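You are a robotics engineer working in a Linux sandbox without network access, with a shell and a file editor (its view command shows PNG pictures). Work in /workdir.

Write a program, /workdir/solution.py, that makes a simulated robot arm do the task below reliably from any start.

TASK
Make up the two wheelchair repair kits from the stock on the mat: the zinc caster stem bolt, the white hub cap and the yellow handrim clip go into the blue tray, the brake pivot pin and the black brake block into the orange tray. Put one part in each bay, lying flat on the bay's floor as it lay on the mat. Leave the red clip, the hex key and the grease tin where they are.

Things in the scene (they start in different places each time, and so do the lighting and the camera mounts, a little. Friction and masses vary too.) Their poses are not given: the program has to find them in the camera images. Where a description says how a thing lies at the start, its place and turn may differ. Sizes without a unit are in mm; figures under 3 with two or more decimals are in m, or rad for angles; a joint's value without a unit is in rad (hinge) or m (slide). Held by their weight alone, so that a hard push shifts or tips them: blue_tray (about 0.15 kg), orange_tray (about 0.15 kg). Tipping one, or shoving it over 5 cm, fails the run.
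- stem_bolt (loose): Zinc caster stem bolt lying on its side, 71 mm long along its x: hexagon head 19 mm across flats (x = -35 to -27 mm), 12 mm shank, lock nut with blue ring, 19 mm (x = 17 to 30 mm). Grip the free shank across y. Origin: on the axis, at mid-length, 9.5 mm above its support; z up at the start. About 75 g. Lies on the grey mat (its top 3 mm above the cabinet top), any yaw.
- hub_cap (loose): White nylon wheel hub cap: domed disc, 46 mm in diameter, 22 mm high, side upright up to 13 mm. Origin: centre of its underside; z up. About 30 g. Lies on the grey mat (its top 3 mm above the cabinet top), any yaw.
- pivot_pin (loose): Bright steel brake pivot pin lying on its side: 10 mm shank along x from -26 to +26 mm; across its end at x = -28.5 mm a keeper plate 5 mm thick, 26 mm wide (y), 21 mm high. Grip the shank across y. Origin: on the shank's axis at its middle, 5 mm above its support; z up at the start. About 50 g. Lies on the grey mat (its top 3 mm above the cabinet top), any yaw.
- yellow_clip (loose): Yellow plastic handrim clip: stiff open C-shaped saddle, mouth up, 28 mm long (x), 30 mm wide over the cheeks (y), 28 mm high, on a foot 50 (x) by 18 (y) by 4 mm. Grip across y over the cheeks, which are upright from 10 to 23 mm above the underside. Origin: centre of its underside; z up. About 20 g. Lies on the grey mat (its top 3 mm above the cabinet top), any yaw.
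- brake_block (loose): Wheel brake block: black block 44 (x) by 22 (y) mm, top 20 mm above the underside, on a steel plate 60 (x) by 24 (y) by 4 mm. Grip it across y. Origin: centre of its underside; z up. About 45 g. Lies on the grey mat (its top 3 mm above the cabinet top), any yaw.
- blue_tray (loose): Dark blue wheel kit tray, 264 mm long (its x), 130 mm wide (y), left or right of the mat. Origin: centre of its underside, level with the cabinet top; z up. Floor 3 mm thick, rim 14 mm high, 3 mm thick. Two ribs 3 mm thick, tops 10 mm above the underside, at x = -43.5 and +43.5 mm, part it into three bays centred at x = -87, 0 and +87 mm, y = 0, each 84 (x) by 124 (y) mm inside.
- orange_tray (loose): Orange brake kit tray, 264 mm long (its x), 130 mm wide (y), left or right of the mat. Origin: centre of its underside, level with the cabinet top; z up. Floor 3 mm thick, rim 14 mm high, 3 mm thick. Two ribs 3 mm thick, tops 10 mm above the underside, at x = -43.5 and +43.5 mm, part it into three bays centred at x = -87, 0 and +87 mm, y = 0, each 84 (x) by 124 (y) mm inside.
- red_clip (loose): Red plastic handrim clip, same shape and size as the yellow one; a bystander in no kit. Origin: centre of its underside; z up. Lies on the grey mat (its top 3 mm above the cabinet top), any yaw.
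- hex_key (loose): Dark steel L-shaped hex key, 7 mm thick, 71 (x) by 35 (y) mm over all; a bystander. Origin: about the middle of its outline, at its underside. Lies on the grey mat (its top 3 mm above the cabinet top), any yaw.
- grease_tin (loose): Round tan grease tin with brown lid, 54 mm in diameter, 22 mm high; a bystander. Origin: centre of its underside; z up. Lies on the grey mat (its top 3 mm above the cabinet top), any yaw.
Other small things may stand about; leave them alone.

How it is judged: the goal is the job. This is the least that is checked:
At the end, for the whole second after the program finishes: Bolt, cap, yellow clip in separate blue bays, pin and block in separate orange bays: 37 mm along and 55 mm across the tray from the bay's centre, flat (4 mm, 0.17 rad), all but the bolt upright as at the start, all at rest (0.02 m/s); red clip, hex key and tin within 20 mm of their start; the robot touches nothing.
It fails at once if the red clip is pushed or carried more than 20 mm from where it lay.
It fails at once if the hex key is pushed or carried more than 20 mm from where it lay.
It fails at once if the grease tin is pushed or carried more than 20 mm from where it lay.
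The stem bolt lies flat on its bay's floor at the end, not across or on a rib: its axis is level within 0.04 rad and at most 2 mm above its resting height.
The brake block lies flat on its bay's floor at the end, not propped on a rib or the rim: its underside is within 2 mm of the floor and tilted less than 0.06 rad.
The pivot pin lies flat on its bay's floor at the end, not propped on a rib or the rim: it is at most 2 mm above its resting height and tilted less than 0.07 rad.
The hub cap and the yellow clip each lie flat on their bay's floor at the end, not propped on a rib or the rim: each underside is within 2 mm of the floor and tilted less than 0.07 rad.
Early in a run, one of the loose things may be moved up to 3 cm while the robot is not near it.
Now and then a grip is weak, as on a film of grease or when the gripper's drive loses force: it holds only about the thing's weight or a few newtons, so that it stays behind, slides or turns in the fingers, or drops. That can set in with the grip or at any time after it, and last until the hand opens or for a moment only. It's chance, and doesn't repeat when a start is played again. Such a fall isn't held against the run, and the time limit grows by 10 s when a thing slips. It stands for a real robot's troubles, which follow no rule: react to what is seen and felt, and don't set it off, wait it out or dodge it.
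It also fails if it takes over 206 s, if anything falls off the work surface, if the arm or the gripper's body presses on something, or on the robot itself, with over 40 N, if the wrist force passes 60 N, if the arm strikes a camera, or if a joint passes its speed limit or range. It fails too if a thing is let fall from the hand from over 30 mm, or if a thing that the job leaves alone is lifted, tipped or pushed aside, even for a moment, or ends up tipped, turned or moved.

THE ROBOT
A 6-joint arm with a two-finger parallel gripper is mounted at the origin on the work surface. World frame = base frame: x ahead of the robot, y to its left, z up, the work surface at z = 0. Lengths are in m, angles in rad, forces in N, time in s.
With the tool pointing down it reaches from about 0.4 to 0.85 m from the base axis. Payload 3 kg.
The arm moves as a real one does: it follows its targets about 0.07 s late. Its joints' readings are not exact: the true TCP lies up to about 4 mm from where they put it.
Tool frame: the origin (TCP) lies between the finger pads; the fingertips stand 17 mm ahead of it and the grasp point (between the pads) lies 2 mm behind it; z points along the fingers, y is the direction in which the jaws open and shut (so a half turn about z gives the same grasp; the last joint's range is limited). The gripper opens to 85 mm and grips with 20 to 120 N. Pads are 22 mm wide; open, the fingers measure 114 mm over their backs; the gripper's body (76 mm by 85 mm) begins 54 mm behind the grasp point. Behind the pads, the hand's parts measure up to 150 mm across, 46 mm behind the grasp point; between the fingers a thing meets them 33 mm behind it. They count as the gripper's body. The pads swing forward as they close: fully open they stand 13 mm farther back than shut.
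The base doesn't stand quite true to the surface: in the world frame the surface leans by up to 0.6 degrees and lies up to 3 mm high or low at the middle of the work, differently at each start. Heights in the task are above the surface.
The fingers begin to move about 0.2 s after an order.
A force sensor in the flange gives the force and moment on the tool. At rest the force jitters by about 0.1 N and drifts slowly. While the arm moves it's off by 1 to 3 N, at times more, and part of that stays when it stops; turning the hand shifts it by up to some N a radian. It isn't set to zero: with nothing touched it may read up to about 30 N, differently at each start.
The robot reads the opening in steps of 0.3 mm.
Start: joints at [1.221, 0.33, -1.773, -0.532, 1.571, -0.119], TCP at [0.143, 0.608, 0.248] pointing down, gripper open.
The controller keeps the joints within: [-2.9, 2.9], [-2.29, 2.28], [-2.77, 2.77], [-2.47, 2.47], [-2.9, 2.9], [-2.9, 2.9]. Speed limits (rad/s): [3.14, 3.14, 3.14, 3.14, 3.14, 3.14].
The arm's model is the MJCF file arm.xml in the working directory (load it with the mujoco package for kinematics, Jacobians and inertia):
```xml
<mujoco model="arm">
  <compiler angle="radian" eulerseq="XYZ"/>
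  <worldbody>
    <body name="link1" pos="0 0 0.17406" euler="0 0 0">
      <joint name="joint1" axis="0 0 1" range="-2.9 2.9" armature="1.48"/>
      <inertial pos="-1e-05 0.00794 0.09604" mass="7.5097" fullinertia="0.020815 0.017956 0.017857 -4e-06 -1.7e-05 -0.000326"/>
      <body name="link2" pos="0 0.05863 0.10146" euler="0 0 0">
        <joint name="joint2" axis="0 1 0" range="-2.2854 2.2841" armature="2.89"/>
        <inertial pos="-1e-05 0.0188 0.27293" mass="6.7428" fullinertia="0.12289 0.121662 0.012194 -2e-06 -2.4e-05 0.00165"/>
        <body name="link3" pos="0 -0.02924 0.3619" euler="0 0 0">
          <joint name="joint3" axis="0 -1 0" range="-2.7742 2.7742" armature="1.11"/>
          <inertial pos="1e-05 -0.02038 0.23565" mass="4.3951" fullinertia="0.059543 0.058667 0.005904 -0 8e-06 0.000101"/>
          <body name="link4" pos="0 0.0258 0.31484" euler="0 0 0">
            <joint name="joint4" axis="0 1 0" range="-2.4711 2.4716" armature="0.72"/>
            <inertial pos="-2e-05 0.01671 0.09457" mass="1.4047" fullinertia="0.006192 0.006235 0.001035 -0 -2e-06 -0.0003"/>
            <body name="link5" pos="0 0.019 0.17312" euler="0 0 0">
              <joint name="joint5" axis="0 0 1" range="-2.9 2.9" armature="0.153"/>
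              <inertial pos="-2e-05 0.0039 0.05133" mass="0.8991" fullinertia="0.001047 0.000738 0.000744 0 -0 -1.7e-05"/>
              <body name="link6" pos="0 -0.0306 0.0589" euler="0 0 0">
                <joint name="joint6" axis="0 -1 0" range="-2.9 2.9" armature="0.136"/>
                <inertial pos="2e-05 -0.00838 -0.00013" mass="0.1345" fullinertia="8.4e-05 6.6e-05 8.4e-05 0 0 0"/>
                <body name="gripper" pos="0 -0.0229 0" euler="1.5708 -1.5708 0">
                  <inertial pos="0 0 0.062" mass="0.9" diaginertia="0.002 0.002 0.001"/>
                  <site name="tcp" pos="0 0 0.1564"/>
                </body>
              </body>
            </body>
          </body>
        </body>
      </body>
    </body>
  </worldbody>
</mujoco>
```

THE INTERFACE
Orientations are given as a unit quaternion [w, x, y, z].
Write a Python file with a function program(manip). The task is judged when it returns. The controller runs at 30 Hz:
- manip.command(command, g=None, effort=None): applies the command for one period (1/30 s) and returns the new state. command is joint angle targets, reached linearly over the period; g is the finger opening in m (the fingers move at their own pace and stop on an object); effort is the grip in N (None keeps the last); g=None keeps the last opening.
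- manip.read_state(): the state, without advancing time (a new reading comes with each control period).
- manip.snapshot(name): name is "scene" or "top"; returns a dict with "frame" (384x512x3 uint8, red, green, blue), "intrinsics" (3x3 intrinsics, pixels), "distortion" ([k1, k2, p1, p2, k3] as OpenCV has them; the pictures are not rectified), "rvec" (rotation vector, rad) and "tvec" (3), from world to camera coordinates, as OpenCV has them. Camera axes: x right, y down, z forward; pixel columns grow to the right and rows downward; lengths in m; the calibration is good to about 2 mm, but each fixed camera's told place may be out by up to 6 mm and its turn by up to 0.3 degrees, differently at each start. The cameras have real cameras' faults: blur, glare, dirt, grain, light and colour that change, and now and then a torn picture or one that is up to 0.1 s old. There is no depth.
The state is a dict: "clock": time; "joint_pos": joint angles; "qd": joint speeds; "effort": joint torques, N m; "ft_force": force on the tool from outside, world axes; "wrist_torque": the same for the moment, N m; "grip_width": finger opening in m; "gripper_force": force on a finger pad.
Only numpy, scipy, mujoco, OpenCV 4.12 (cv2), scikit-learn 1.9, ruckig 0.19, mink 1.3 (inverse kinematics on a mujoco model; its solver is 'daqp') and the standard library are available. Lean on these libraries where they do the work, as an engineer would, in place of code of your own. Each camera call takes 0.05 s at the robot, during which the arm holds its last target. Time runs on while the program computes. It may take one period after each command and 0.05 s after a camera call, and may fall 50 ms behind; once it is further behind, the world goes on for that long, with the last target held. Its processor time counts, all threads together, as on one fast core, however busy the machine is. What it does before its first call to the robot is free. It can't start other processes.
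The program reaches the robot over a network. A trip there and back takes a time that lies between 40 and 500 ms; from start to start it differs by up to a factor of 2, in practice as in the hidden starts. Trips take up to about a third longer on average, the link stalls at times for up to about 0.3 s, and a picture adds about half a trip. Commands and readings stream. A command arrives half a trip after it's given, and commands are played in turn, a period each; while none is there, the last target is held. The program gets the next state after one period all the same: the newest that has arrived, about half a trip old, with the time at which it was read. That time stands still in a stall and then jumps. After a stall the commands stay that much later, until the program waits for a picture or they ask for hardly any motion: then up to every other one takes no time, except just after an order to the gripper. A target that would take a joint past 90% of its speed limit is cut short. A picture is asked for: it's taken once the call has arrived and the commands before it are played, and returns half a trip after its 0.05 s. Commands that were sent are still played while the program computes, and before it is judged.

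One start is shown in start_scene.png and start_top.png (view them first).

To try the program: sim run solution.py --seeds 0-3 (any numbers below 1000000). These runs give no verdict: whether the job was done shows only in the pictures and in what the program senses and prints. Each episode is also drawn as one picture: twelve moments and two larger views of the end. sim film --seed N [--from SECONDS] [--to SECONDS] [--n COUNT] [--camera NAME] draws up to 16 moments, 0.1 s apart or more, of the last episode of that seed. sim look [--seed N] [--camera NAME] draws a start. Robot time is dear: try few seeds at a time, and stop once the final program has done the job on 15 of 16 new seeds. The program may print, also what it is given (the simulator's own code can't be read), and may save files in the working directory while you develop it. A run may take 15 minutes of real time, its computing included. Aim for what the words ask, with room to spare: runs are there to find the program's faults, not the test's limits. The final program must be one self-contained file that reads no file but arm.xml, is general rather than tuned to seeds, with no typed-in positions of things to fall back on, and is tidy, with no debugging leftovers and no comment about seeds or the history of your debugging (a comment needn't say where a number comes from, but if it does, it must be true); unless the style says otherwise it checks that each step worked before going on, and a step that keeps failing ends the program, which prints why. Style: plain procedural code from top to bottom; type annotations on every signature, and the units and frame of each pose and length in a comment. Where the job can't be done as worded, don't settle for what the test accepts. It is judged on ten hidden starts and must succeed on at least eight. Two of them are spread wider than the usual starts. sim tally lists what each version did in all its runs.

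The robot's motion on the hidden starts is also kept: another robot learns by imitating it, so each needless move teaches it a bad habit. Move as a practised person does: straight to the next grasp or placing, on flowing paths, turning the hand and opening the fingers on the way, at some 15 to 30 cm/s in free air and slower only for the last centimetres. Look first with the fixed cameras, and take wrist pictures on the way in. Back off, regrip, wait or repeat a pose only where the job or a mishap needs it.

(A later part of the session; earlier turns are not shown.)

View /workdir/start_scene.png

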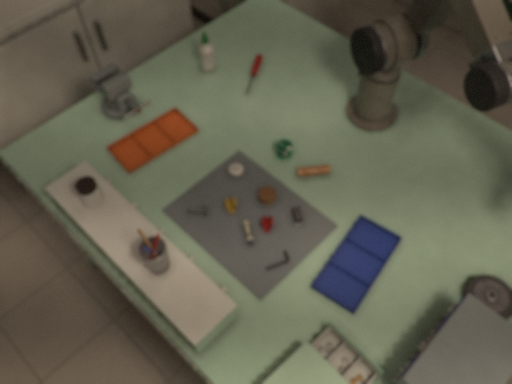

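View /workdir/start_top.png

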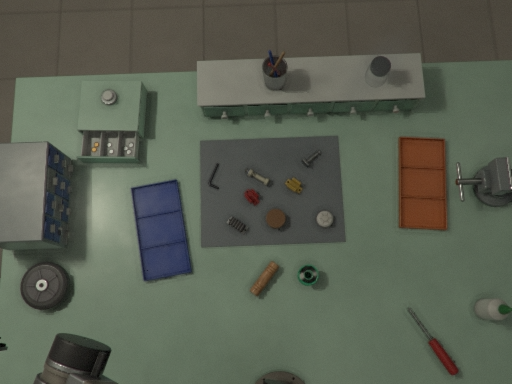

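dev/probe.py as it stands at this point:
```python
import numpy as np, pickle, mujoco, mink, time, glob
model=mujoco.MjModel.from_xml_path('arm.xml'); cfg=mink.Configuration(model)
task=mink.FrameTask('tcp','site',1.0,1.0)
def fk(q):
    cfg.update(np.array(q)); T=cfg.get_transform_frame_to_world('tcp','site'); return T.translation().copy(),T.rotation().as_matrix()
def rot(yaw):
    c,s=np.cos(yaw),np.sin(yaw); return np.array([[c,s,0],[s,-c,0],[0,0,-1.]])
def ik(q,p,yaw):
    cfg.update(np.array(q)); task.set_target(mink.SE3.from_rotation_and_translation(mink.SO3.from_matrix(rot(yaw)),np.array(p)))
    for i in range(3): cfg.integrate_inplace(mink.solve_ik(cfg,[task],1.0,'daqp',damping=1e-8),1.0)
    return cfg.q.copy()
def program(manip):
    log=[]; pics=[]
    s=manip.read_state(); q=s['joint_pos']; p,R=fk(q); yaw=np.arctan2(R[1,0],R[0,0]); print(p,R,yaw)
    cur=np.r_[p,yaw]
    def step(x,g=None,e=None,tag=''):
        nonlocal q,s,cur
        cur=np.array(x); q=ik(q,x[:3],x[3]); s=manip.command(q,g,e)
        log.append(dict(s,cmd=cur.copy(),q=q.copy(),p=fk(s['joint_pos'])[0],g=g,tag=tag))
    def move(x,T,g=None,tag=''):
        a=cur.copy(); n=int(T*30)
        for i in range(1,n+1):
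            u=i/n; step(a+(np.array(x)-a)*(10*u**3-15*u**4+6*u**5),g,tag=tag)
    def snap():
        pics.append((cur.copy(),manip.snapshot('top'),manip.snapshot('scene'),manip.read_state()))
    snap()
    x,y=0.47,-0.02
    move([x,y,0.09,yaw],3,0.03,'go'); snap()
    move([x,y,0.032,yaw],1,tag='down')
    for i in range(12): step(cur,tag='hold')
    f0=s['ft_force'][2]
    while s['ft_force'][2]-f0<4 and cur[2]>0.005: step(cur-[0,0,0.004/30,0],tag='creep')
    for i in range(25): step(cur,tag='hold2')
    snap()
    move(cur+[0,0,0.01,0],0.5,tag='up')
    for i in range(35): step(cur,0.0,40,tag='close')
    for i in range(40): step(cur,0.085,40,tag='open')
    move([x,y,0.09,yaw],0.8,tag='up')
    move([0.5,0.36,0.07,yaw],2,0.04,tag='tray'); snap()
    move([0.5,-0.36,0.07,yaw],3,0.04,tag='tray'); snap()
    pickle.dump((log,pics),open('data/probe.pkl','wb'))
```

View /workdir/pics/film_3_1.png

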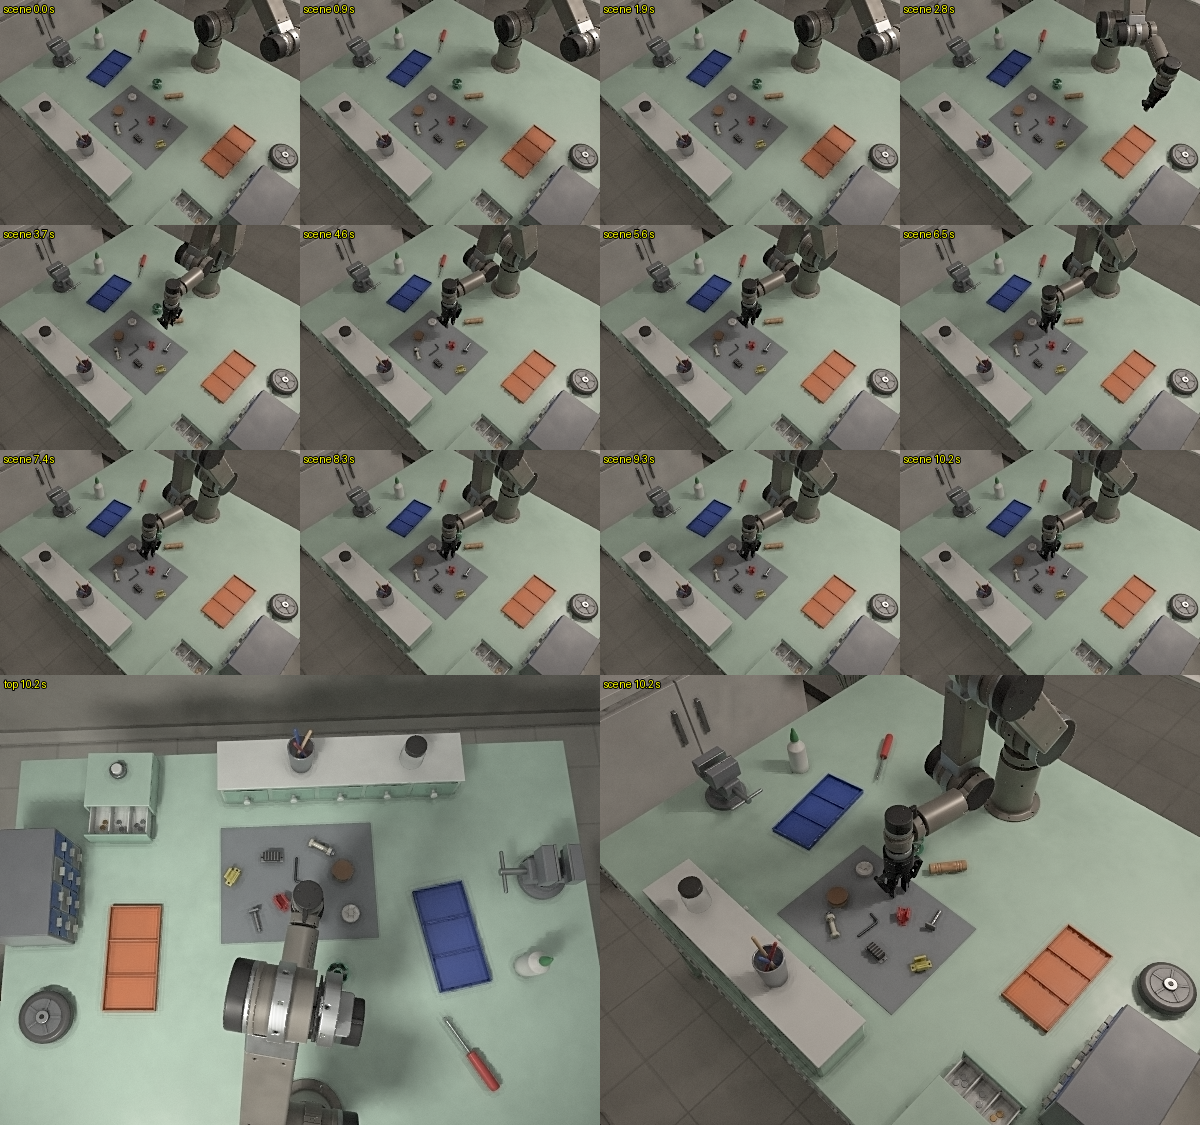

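```bash
cd /workdir; python - <<'E'
s=open('dev/probe.py').read()
s=s.replace("def program(manip):\n    log=[]; pics=[]","log=[]; pics=[]\ndef program(manip):\n    try: run(manip)\n    finally: pickle.dump((log,pics),open('data/probe.pkl','wb'))\ndef run(manip):")
s=s.replace("move([x,y,0.032,yaw],1,tag='down')","move([x,y,0.026,yaw],1,tag='down')")
s=s.replace("0.004/30","0.0015/30").replace("    for i in range(25): step(cur,tag='hold2')\n    snap()\n","    for i in range(12): step(cur,tag='hold2')\n    pickle.dump((log,pics),open('data/probe.pkl','wb'))\n")
s=s.replace("f0<4","f0<2").replace("    for i in range(35): step(cur,0.0,40","    snap()\n    for i in range(35): step(cur,0.0,40")
open('dev/probe.py','w').write(s)
E
cat > dev/plog.py <<'E'
import pickle,numpy as np,cv2
np.set_printoptions(precision=2,suppress=True,linewidth=200)
log,pics=pickle.load(open('/workdir/data/probe.pkl','rb'))
for i,l in enumerate(log):
    if l['tag'] in('go','tray') and i%8: continue
    if l['tag'] in('creep','open','close','down') and i%2: continue
    print(i,l['tag'],'%.3f'%l['clock'],l['cmd'][:3]*1000,l['p']*1000,l['ft_force'],'%.1f %.1f'%(l['grip_width']*1000,l['gripper_force']))
ims=[np.hstack([p[1]['frame'],p[2]['frame']]) for p in pics[1:]]
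cv2.imwrite('/workdir/pics/probe.png',cv2.resize(np.vstack(ims)[...,::-1],None,fx=1.3,fy=1.3))
E
sim run dev/probe.py --seeds 1; python dev/plog.py
```

```text
seed 1: ran (24.89 s)
  peaks (forces smoothed over 0.04 s; joint_speed as a share of its limit): {'wrist_N': 31.54, 'joint_speed': 0.34}
  printed:
    [0.14281463 0.60823905 0.24772862] [[ 2.28615871e-01  9.73516620e-01 -4.17819123e-04]
     [ 9.73515984e-01 -2.28616204e-01 -1.12272312e-03]
     [-1.18850984e-03 -1.50081271e-04 -9.99999282e-01]] 1.3401404980738514
seed 1 drawn, picture: /workdir/pics/film_4_1.png
1 run
0 go 1.008 [142.82 608.23 247.73] [142.82 608.24 247.73] [ 0.64 -6.31 -2.67] 85.4 0.0
8 go 1.300 [145.62 602.86 246.38] [142.82 608.24 247.73] [ 0.71 -6.48 -2.62] 85.4 0.0
16 go 1.533 [159.09 576.99 239.88] [142.82 608.24 247.73] [ 0.56 -6.19 -2.45] 85.4 0.0
24 go 1.858 [186.97 523.46 226.44] [145.03 601.92 246.24] [-0.18 -4.6  -1.46] 54.2 0.0
32 go 2.092 [228.41 443.89 206.47] [157.29 579.52 240.55] [ 1.18 -4.99 -3.15] 29.9 0.0
40 go 2.417 [279.29 346.2  181.94] [192.31 512.84 223.88] [ 0.63 -6.59 -1.28] 29.9 0.0
48 go 2.683 [333.53 242.04 155.79] [235.73 429.95 203.13] [ 0.74 -6.71 -1.44] 29.9 0.0
56 go 2.950 [384.41 144.35 131.26] [287.72 330.61 178.23] [-1.18 -6.67 -2.06] 29.9 0.0
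64 go 3.183 [425.85  64.78 111.29] [336.2  240.02 158.66] [ 0.58 -6.1  -3.07] 29.9 0.0
72 go 3.425 [453.73  11.25  97.85] [382.77 151.11 136.66] [ 3.41 -4.98 -1.69] 29.9 0.0
80 go 3.742 [467.2  -14.62  91.35] [427.05  57.42 110.45] [ 2.1  -5.76 -2.76] 29.9 0.0
88 go 3.975 [470.   -19.99  90.  ] [450.77  12.26  99.28] [-0.39 -5.74 -4.34] 29.9 0.0
90 down 5.417 [470.   -20.    89.98] [469.99 -20.04  89.99] [ 0.66 -5.87 -2.84] 29.9 0.0
92 down 5.483 [470.   -20.    89.45] [469.99 -20.04  89.99] [ 0.42 -5.61 -2.95] 29.9 0.0
94 down 5.550 [470.   -20.    87.73] [469.99 -20.04  89.99] [ 0.35 -5.92 -2.69] 29.9 0.0
96 down 5.617 [470.   -20.    84.45] [469.99 -20.04  90.  ] [ 0.44 -5.93 -2.67] 29.9 0.0
98 down 5.683 [470.   -20.    79.56] [469.99 -20.04  90.  ] [ 0.43 -6.01 -2.73] 29.9 0.0
100 down 5.758 [470.   -20.    73.26] [469.99 -20.04  89.99] [ 0.35 -5.79 -2.85] 29.9 0.0
102 down 5.825 [470.   -20.    65.91] [469.99 -20.04  90.  ] [ 0.61 -6.34 -2.46] 29.9 0.0
104 down 5.875 [470. -20.  58.] [469.99 -20.04  89.99] [ 0.19 -6.17 -2.65] 29.9 0.0
106 down 5.942 [470.   -20.    50.09] [470.16 -20.07  89.47] [ 0.22 -5.64 -2.11] 29.9 0.0
108 down 6.017 [470.   -20.    42.74] [470.43 -20.13  87.94] [ 0.31 -5.39 -2.53] 29.9 0.0
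110 down 6.083 [470.   -20.    36.44] [470.85 -20.21  85.25] [ 1.62 -6.23 -1.38] 29.9 0.0
112 down 6.142 [470.   -20.    31.55] [471.36 -20.32  81.54] [ 0.67 -5.38 -2.04] 29.9 0.0
114 down 6.175 [470.   -20.    28.27] [471.62 -20.37  78.87] [ 0.3  -6.   -1.81] 29.9 0.0
116 down 6.242 [470.   -20.    26.55] [472.03 -20.45  72.5 ] [ 0.72 -5.26 -1.22] 29.9 0.0
118 down 6.342 [470.   -20.    26.02] [472.05 -20.5   63.64] [ 0.17 -6.01 -3.76] 29.9 0.0
120 hold 6.408 [470. -20.  26.] [471.83 -20.44  59.29] [ 1.2  -5.33 -0.87] 29.9 0.0
121 hold 6.442 [470. -20.  26.] [471.74 -20.43  55.79] [ 1.82 -5.43 -1.74] 29.9 0.0
122 hold 6.475 [470. -20.  26.] [471.46 -20.37  51.89] [ 2.36 -6.31 -3.14] 29.9 0.0
123 hold 6.508 [470. -20.  26.] [471.01 -20.28  47.87] [ 1.7  -6.46 -2.3 ] 29.9 0.0
124 hold 6.542 [470. -20.  26.] [470.46 -20.17  43.96] [ 1.02 -4.91 -2.64] 29.9 0.0
125 hold 6.583 [470. -20.  26.] [469.72 -20.02  39.39] [ 0.47 -5.98 -2.01] 29.9 0.0
126 hold 6.617 [470. -20.  26.] [469.14 -19.9   36.11] [-0.3  -5.41 -3.57] 29.9 0.0
127 hold 6.650 [470. -20.  26.] [469.06 -19.88  33.41] [ 1.   -5.87 -2.52] 29.9 0.0
128 hold 6.683 [470. -20.  26.] [469.1  -19.89  31.18] [ 0.02 -6.49 -2.82] 29.9 0.0
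129 hold 6.717 [470. -20.  26.] [469.18 -19.91  29.37] [ 0.28 -6.89 -2.55] 29.9 0.0
130 hold 6.750 [470. -20.  26.] [469.28 -19.93  27.97] [ 1.19 -6.04 -2.56] 29.9 0.0
131 hold 6.783 [470. -20.  26.] [469.37 -19.95  26.96] [ 0.66 -5.8  -2.74] 29.9 0.0
132 creep 6.817 [470.   -20.    25.95] [469.46 -19.96  26.3 ] [ 1.24 -5.5  -3.16] 29.9 0.0
134 creep 6.858 [470.   -20.    25.85] [469.57 -19.99  25.9 ] [ 1.3  -5.01 -2.63] 29.9 0.0
136 creep 6.925 [470.   -20.    25.75] [469.72 -20.02  25.83] [ 1.23 -5.36 -2.48] 29.9 0.0
138 creep 7.017 [470.   -20.    25.65] [469.84 -20.04  25.88] [ 1.65 -5.53 -2.09] 29.9 0.0
140 creep 7.083 [470.   -20.    25.55] [469.88 -20.05  25.9 ] [ 1.42 -5.7  -1.91] 29.9 0.0
142 creep 7.125 [470.   -20.    25.45] [469.9  -20.05  25.91] [ 1.42 -5.61 -2.  ] 29.9 0.0
144 creep 7.192 [470.   -20.    25.35] [469.92 -20.06  25.92] [ 0.9  -5.65 -2.18] 29.9 0.0
146 creep 7.258 [470.   -20.    25.25] [469.96 -20.06  25.94] [ 1.19 -5.75 -2.36] 29.9 0.0
148 creep 7.317 [470.   -20.    25.15] [469.99 -20.07  25.95] [ 1.25 -5.91 -1.95] 29.9 0.0
150 creep 7.383 [470.   -20.    25.05] [470.03 -20.08  25.94] [ 1.18 -5.74 -1.79] 29.9 0.0
152 creep 7.458 [470.   -20.    24.95] [470.1  -20.09  25.8 ] [ 1.01 -5.94 -1.96] 29.9 0.0
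154 creep 7.525 [470.   -20.    24.85] [470.03 -20.08  25.57] [ 0.52 -5.64 -2.43] 29.9 0.0
156 creep 7.608 [470.   -20.    24.75] [470.   -20.07  25.4 ] [ 0.7  -5.52 -2.24] 29.9 0.0
158 creep 7.683 [470.   -20.    24.65] [469.99 -20.07  25.28] [ 0.97 -6.09 -2.  ] 29.9 0.0
160 creep 7.750 [470.   -20.    24.55] [469.99 -20.07  25.18] [ 1.01 -6.2  -1.82] 29.9 0.0
162 creep 7.817 [470.   -20.    24.45] [470.   -20.07  25.1 ] [ 0.98 -5.85 -1.65] 29.9 0.0
164 creep 7.867 [470.   -20.    24.35] [470.   -20.07  25.06] [ 1.04 -5.81 -1.84] 29.9 0.0
166 creep 7.933 [470.   -20.    24.25] [470.   -20.07  24.97] [ 1.21 -5.85 -1.87] 29.9 0.0
168 creep 8.000 [470.   -20.    24.15] [470.   -20.07  24.87] [ 1.22 -5.85 -1.63] 29.9 0.0
170 creep 8.067 [470.   -20.    24.05] [470.   -20.07  24.77] [ 1.17 -5.69 -1.92] 29.9 0.0
172 creep 8.142 [470.   -20.    23.95] [470.   -20.07  24.69] [ 1.31 -5.87 -1.66] 29.9 0.0
174 creep 8.208 [470.   -20.    23.85] [470.   -20.07  24.61] [ 1.08 -5.78 -2.02] 29.9 0.0
176 creep 8.250 [470.   -20.    23.75] [470.   -20.07  24.55] [ 1.07 -5.96 -1.95] 29.9 0.0
178 creep 8.317 [470.   -20.    23.65] [470.   -20.07  24.45] [ 0.81 -6.12 -1.9 ] 29.9 0.0
180 creep 8.392 [470.   -20.    23.55] [470.   -20.07  24.33] [ 1.14 -6.19 -1.71] 29.9 0.0
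182 creep 8.458 [470.   -20.    23.45] [470.   -20.07  24.23] [ 0.85 -6.02 -1.73] 29.9 0.0
184 creep 8.533 [470.   -20.    23.35] [470.   -20.07  24.12] [ 0.84 -6.03 -1.66] 29.9 0.0
186 creep 8.600 [470.   -20.    23.25] [470.   -20.07  24.02] [ 0.75 -5.65 -1.94] 29.9 0.0
188 creep 8.658 [470.   -20.    23.15] [470.   -20.07  23.93] [ 0.67 -6.02 -1.92] 29.9 0.0
190 creep 8.725 [470.   -20.    23.05] [470.   -20.07  23.83] [ 0.95 -5.82 -1.95] 29.9 0.0
192 creep 8.792 [470.   -20.    22.95] [470.   -20.07  23.73] [ 0.87 -5.54 -1.83] 29.9 0.0
194 creep 8.883 [470.   -20.    22.85] [470.   -20.07  23.6 ] [ 0.58 -5.92 -1.64] 29.9 0.0
196 creep 8.933 [470.   -20.    22.75] [470.   -20.07  23.52] [ 0.5  -5.97 -1.95] 29.9 0.0
198 creep 9.000 [470.   -20.    22.65] [470.   -20.07  23.42] [ 0.73 -5.96 -1.7 ] 29.9 0.0
200 creep 9.067 [470.   -20.    22.55] [470.   -20.07  23.32] [ 0.62 -5.72 -1.98] 29.9 0.0
202 creep 9.150 [470.   -20.    22.45] [470.   -20.07  23.2 ] [ 1.05 -6.02 -1.7 ] 29.9 0.0
204 creep 9.208 [470.   -20.    22.35] [470.   -20.07  23.11] [ 0.61 -6.15 -1.66] 29.9 0.0
206 creep 9.275 [470.   -20.    22.25] [470.   -20.07  23.01] [ 0.68 -5.82 -2.03] 29.9 0.0
208 creep 9.342 [470.   -20.    22.15] [470.   -20.07  22.91] [ 0.53 -5.97 -1.87] 29.9 0.0
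210 creep 9.392 [470.   -20.    22.05] [470.   -20.07  22.83] [ 0.63 -5.79 -1.98] 29.9 0.0
212 creep 9.458 [470.   -20.    21.95] [470.   -20.07  22.73] [ 0.89 -6.02 -2.38] 29.9 0.0
214 creep 9.550 [470.   -20.    21.85] [470.   -20.07  22.6 ] [ 1.01 -5.73 -1.92] 29.9 0.0
216 creep 9.617 [470.   -20.    21.75] [470.   -20.07  22.5 ] [ 0.84 -5.62 -1.67] 29.9 0.0
218 creep 9.633 [470.   -20.    21.65] [470.   -20.07  22.47] [ 1.07 -5.69 -2.04] 29.9 0.0
220 creep 9.692 [470.   -20.    21.55] [470.   -20.07  22.38] [ 1.22 -5.66 -1.74] 29.9 0.0
222 creep 9.758 [470.   -20.    21.45] [470.   -20.07  22.28] [ 0.7  -5.85 -1.57] 29.9 0.0
224 creep 9.867 [470.   -20.    21.35] [470.   -20.07  22.12] [ 0.69 -6.11 -1.87] 29.9 0.0
226 creep 9.933 [470.   -20.    21.25] [470.   -20.07  22.02] [ 0.78 -5.56 -1.84] 29.9 0.0
228 creep 10.000 [470.   -20.    21.15] [470.01 -20.08  21.94] [ 0.07 -5.81 -0.84] 29.9 0.6
230 hold2 10.058 [470.  -20.   21.1] [470.04 -20.08  21.91] [-1.4  -5.59  1.85] 29.9 1.9
231 hold2 10.092 [470.  -20.   21.1] [470.05 -20.08  21.89] [-2.18 -5.35  3.62] 29.9 2.8
232 hold2 10.125 [470.  -20.   21.1] [470.06 -20.09  21.88] [-3.5  -5.15  5.86] 29.9 3.7
233 hold2 10.158 [470.  -20.   21.1] [470.07 -20.09  21.87] [-4.49 -5.45  7.2 ] 29.9 4.5
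234 hold2 10.192 [470.  -20.   21.1] [470.09 -20.09  21.86] [-5.3  -4.7   8.64] 29.9 5.3
235 hold2 10.225 [470.  -20.   21.1] [470.1  -20.09  21.85] [-6.41 -4.92 10.17] 29.9 6.1
236 hold2 10.258 [470.  -20.   21.1] [470.12 -20.1   21.84] [-7.37 -4.5  11.7 ] 29.9 6.8
237 hold2 10.292 [470.  -20.   21.1] [470.13 -20.1   21.83] [-8.17 -4.59 13.32] 29.9 7.6
238 hold2 10.325 [470.  -20.   21.1] [470.15 -20.1   21.82] [-9.44 -4.43 15.11] 29.9 8.4
239 hold2 10.375 [470.  -20.   21.1] [470.17 -20.1   21.81] [-10.7   -4.02  16.61] 30.2 9.3
240 hold2 10.408 [470.  -20.   21.1] [470.17 -20.11  21.8 ] [-11.52  -3.9   18.18] 30.2 9.9
241 hold2 10.442 [470.  -20.   21.1] [470.19 -20.11  21.8 ] [-11.96  -3.97  19.63] 30.2 10.5
242 up 10.467 [470.   -20.    21.13] [470.2  -20.11  21.79] [-13.07  -3.78  20.37] 30.2 11.1
243 up 10.492 [470.   -20.    21.29] [470.21 -20.11  21.78] [-14.17  -3.58  21.78] 30.2 11.8
244 up 10.525 [470.   -20.    21.68] [470.22 -20.11  21.78] [-15.08  -3.46  23.02] 30.2 12.4
245 up 10.558 [470.   -20.    22.32] [470.23 -20.12  21.77] [-15.76  -3.46  24.3 ] 30.2 13.1
246 up 10.592 [470.  -20.   23.2] [470.24 -20.12  21.77] [-16.14  -3.42  24.66] 30.2 13.4
247 up 10.658 [470.   -20.    24.27] [470.25 -20.12  21.77] [-15.95  -3.19  24.77] 30.2 13.2
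248 up 10.692 [470.   -20.    25.48] [470.25 -20.12  21.77] [-15.9   -3.48  24.48] 30.2 13.2
249 up 10.725 [470.   -20.    26.72] [470.25 -20.12  21.77] [-15.98  -3.58  24.26] 30.2 13.2
250 up 10.750 [470.   -20.    27.93] [470.25 -20.12  21.77] [-15.79  -3.24  24.67] 30.2 13.2
251 up 10.775 [470. -20.  29.] [470.25 -20.12  21.77] [-15.84  -3.58  24.3 ] 30.2 13.2
252 up 10.808 [470.   -20.    29.88] [470.25 -20.12  21.77] [-16.16  -3.55  24.47] 30.2 13.2
253 up 10.842 [470.   -20.    30.52] [470.25 -20.12  21.77] [-15.93  -3.61  24.44] 30.2 13.2
254 up 10.875 [470.   -20.    30.91] [470.25 -20.12  21.77] [-15.96  -3.31  24.39] 30.2 13.2
255 up 10.908 [470.   -20.    31.07] [470.25 -20.12  21.77] [-15.75  -3.45  24.5 ] 30.2 13.2
256 up 10.942 [470.  -20.   31.1] [470.25 -20.12  21.77] [-15.97  -3.43  24.77] 30.2 13.2
258 close 12.375 [470.  -20.   31.1] [470.02 -20.08  31.12] [ 1.26 -6.63 -3.15] 29.9 0.0
260 close 12.475 [470.  -20.   31.1] [470.01 -20.08  31.11] [ 1.19 -6.54 -2.77] 29.9 0.0
262 close 12.542 [470.  -20.   31.1] [470.01 -20.07  31.11] [ 1.1  -6.51 -3.06] 29.9 0.0
264 close 12.575 [470.  -20.   31.1] [470.01 -20.07  31.11] [ 1.18 -6.43 -2.67] 29.9 0.0
266 close 12.642 [470.  -20.   31.1] [470.   -20.07  31.1 ] [ 0.99 -6.53 -2.84] 29.9 0.0
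268 close 12.717 [470.  -20.   31.1] [470.   -20.07  31.1 ] [ 1.05 -6.41 -2.74] 29.9 0.0
270 close 12.783 [470.  -20.   31.1] [470.   -20.07  31.1 ] [ 1.07 -6.3  -2.8 ] 29.9 0.0
272 close 12.883 [470.  -20.   31.1] [470.   -20.07  31.1 ] [ 1.33 -6.55 -2.75] 29.9 0.0
274 close 12.950 [470.  -20.   31.1] [470.   -20.07  31.1 ] [ 0.97 -6.3  -2.35] 29.5 0.0
276 close 12.983 [470.  -20.   31.1] [470.   -20.07  31.1 ] [ 1.34 -6.48 -3.06] 25.4 0.0
278 close 13.025 [470.  -20.   31.1] [470.   -20.07  31.1 ] [ 1.01 -6.33 -2.73] 19.3 0.0
280 close 13.092 [470.  -20.   31.1] [470.   -20.07  31.1 ] [ 1.39 -6.33 -3.02] 9.3 0.0
282 close 13.200 [470.  -20.   31.1] [470.   -20.07  31.1 ] [ 1.06 -6.78 -2.7 ] 0.0 0.0
284 close 13.258 [470.  -20.   31.1] [470.   -20.07  31.1 ] [ 1.06 -6.4  -2.78] 0.0 0.0
286 close 13.317 [470.  -20.   31.1] [470.   -20.07  31.1 ] [ 1.05 -6.42 -2.6 ] 0.0 0.0
288 close 13.383 [470.  -20.   31.1] [470.   -20.07  31.1 ] [ 1.16 -6.11 -2.64] 0.0 0.0
290 close 13.450 [470.  -20.   31.1] [470.   -20.07  31.1 ] [ 1.3  -6.79 -2.83] 0.0 0.0
292 open 13.517 [470.  -20.   31.1] [470.   -20.07  31.1 ] [ 1.09 -6.12 -2.52] 0.0 0.0
294 open 13.592 [470.  -20.   31.1] [470.   -20.07  31.1 ] [ 1.47 -6.61 -2.42] 0.0 0.0
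296 open 13.658 [470.  -20.   31.1] [470.   -20.07  31.1 ] [ 1.11 -6.37 -2.7 ] 0.0 0.0
298 open 13.733 [470.  -20.   31.1] [470.   -20.07  31.1 ] [ 1.14 -6.44 -2.66] 0.0 0.0
300 open 13.800 [470.  -20.   31.1] [470.   -20.07  31.1 ] [ 1.2  -6.27 -2.61] 0.0 0.0
302 open 13.875 [470.  -20.   31.1] [470.   -20.07  31.1 ] [ 1.32 -6.64 -2.57] 0.0 0.0
304 open 13.942 [470.  -20.   31.1] [470.   -20.07  31.1 ] [ 1.26 -6.5  -2.92] 0.0 0.0
306 open 13.992 [470.  -20.   31.1] [470.   -20.07  31.1 ] [ 1.55 -6.47 -2.72] 0.0 0.0
308 open 14.058 [470.  -20.   31.1] [470.   -20.07  31.1 ] [ 1.35 -6.31 -3.07] 0.0 0.0
310 open 14.125 [470.  -20.   31.1] [470.   -20.07  31.1 ] [ 1.43 -6.25 -2.71] 0.0 0.0
312 open 14.192 [470.  -20.   31.1] [470.   -20.07  31.1 ] [ 1.06 -6.41 -2.5 ] 7.1 0.0
314 open 14.267 [470.  -20.   31.1] [470.   -20.07  31.1 ] [ 1.26 -6.5  -2.83] 18.3 0.0
316 open 14.333 [470.  -20.   31.1] [470.   -20.07  31.1 ] [ 1.26 -6.82 -2.77] 28.2 0.0
318 open 14.408 [470.  -20.   31.1] [470.   -20.07  31.1 ] [ 1.05 -6.32 -2.95] 39.5 0.0
320 open 14.475 [470.  -20.   31.1] [470.   -20.07  31.1 ] [ 1.21 -6.35 -2.87] 49.4 0.0
322 open 14.517 [470.  -20.   31.1] [470.   -20.07  31.1 ] [ 1.07 -6.36 -2.73] 55.5 0.0
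324 open 14.567 [470.  -20.   31.1] [470.   -20.07  31.1 ] [ 0.79 -6.61 -2.65] 62.9 0.0
326 open 14.633 [470.  -20.   31.1] [470.   -20.07  31.1 ] [ 1.38 -6.91 -2.93] 72.2 0.0
328 open 14.708 [470.  -20.   31.1] [470.   -20.07  31.1 ] [ 1.2  -6.44 -2.91] 82.2 0.0
330 open 14.775 [470.  -20.   31.1] [470.   -20.07  31.1 ] [ 1.27 -6.35 -3.05] 85.1 0.0
332 up 14.875 [470.   -20.    31.14] [470.   -20.07  31.1 ] [ 1.29 -6.35 -2.9 ] 85.1 0.0
333 up 14.908 [470.  -20.   31.4] [470.   -20.07  31.1 ] [ 1.   -6.4  -2.72] 85.1 0.0
334 up 14.942 [470.   -20.    32.05] [470.   -20.07  31.1 ] [ 0.99 -6.24 -2.83] 85.1 0.0
335 up 14.975 [470.   -20.    33.19] [470.   -20.07  31.1 ] [ 1.29 -6.44 -2.66] 85.1 0.0
336 up 15.008 [470.  -20.   34.9] [470.   -20.07  31.1 ] [ 1.16 -6.55 -2.83] 85.1 0.0
337 up 15.042 [470.  -20.   37.2] [470.   -20.07  31.1 ] [ 1.35 -6.36 -2.73] 85.1 0.0
338 up 15.075 [470.   -20.    40.07] [470.   -20.07  31.1 ] [ 1.28 -6.11 -2.85] 85.1 0.0
339 up 15.108 [470.   -20.    43.46] [470.   -20.07  31.1 ] [ 1.26 -6.51 -3.03] 85.1 0.0
340 up 15.142 [470.   -20.    47.31] [470.   -20.07  31.1 ] [ 1.23 -6.39 -2.77] 85.1 0.0
341 up 15.175 [470.   -20.    51.52] [470.   -20.07  31.1 ] [ 1.17 -6.32 -2.66] 85.1 0.0
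342 up 15.208 [470.   -20.    55.97] [470.   -20.07  31.1 ] [ 1.03 -6.55 -2.82] 85.1 0.0
343 up 15.242 [470.   -20.    60.55] [470.   -20.07  31.1 ] [ 1.32 -6.17 -2.78] 85.1 0.0
344 up 15.275 [470.   -20.    65.13] [470.   -20.07  31.1 ] [ 0.87 -6.22 -2.9 ] 85.1 0.0
345 up 15.308 [470.   -20.    69.58] [470.   -20.07  31.1 ] [ 1.29 -6.33 -2.82] 85.1 0.0
346 up 15.342 [470.   -20.    73.79] [470.07 -20.09  31.29] [ 1.79 -6.59 -2.97] 85.1 0.0
347 up 15.375 [470.   -20.    77.64] [470.11 -20.1   31.7 ] [ 1.37 -6.93 -3.24] 85.1 0.0
348 up 15.408 [470.   -20.    81.03] [470.19 -20.12  32.53] [ 2.18 -6.4  -2.59] 85.1 0.0
349 up 15.442 [470.  -20.   83.9] [469.98 -20.07  33.74] [ 1.44 -6.44 -2.76] 85.1 0.0
350 up 15.475 [470.  -20.   86.2] [469.86 -20.04  35.42] [ 1.03 -6.64 -1.91] 85.1 0.0
351 up 15.500 [470.   -20.    87.91] [469.84 -20.04  36.69] [ 1.57 -6.37 -4.1 ] 85.1 0.0
352 up 15.533 [470.   -20.    89.05] [469.84 -20.04  38.94] [ 0.66 -5.45 -4.01] 85.1 0.0
353 up 15.533 [470.  -20.   89.7] [469.84 -20.04  38.94] [ 0.66 -5.45 -4.01] 85.1 0.0
354 up 15.600 [470.   -20.    89.96] [469.82 -20.04  45.42] [ 0.27 -6.54 -3.74] 85.1 0.0
355 up 15.633 [470. -20.  90.] [469.91 -20.04  48.97] [ 0.45 -6.5  -1.85] 85.1 0.0
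360 tray 15.792 [470.15 -18.07  89.9 ] [469.9  -20.04  66.16] [ 1.14 -5.82 -3.5 ] 85.1 0.0
368 tray 16.075 [472.15   7.18  88.57] [468.11 -19.68  88.54] [ 0.64 -6.57 -2.88] 85.1 0.0
376 tray 16.333 [477.06  69.36  85.3 ] [467.99 -18.51  88.89] [ 0.85 -6.98 -2.6 ] 76.1 0.0
384 tray 16.608 [484.06 158.13  80.62] [472.5   11.09  90.12] [ 1.2  -7.06 -3.06] 40.1 0.0
392 tray 16.875 [491.33 250.16  75.78] [478.67  76.48  87.74] [ 0.31 -6.67 -3.4 ] 40.1 0.0
400 tray 17.125 [496.89 320.66  72.07] [485.42 160.69  83.46] [ 0.57 -5.48 -2.58] 40.1 0.0
408 tray 17.392 [499.6  354.97  70.26] [492.36 251.09  78.95] [ 0.69 -8.1  -4.07] 40.1 0.0
416 tray 19.158 [500.   359.99  70.  ] [500.02 359.97  70.  ] [ 0.98 -6.85 -2.22] 40.1 0.0
424 tray 19.408 [500.   353.84  70.  ] [500.02 359.97  70.  ] [ 1.05 -6.72 -2.18] 40.1 0.0
432 tray 19.683 [500.   324.19  70.  ] [500.02 359.97  70.  ] [ 0.78 -6.99 -2.48] 40.1 0.0
440 tray 19.958 [500.   262.83  70.  ] [497.56 352.56  66.29] [ 0.64 -4.77 -2.84] 40.1 0.0
448 tray 20.225 [500.   171.65  70.  ] [499.18 314.05  68.51] [ 1.24 -3.81 -1.99] 40.1 0.0
456 tray 20.483 [500.    59.68  70.  ] [499.46 248.22  68.68] [ 1.05 -5.22 -4.  ] 40.1 0.0
464 tray 20.750 [500.   -59.68  70.  ] [499.69 152.42  68.8 ] [ 0.62 -5.62 -3.67] 40.1 0.0
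472 tray 21.042 [ 500.   -171.65   70.  ] [499.94  26.98  68.91] [ 0.84 -6.32 -1.83] 40.1 0.0
480 tray 21.258 [ 500.   -262.83   70.  ] [498.58 -69.4   70.77] [ 0.38 -4.45 -3.24] 40.1 0.0
488 tray 21.458 [ 500.   -324.19   70.  ] [ 499.43 -153.94   72.94] [ 0.27 -5.49 -1.7 ] 40.1 0.0
496 tray 21.725 [ 500.   -353.84   70.  ] [ 499.44 -249.29   73.07] [ 1.3  -7.73 -0.12] 40.1 0.0
504 tray 22.083 [ 500.   -359.99   70.  ] [ 499.44 -331.05   73.11] [ 1.21 -5.95 -2.59] 40.1 0.0
```

View /workdir/pics/probe.png

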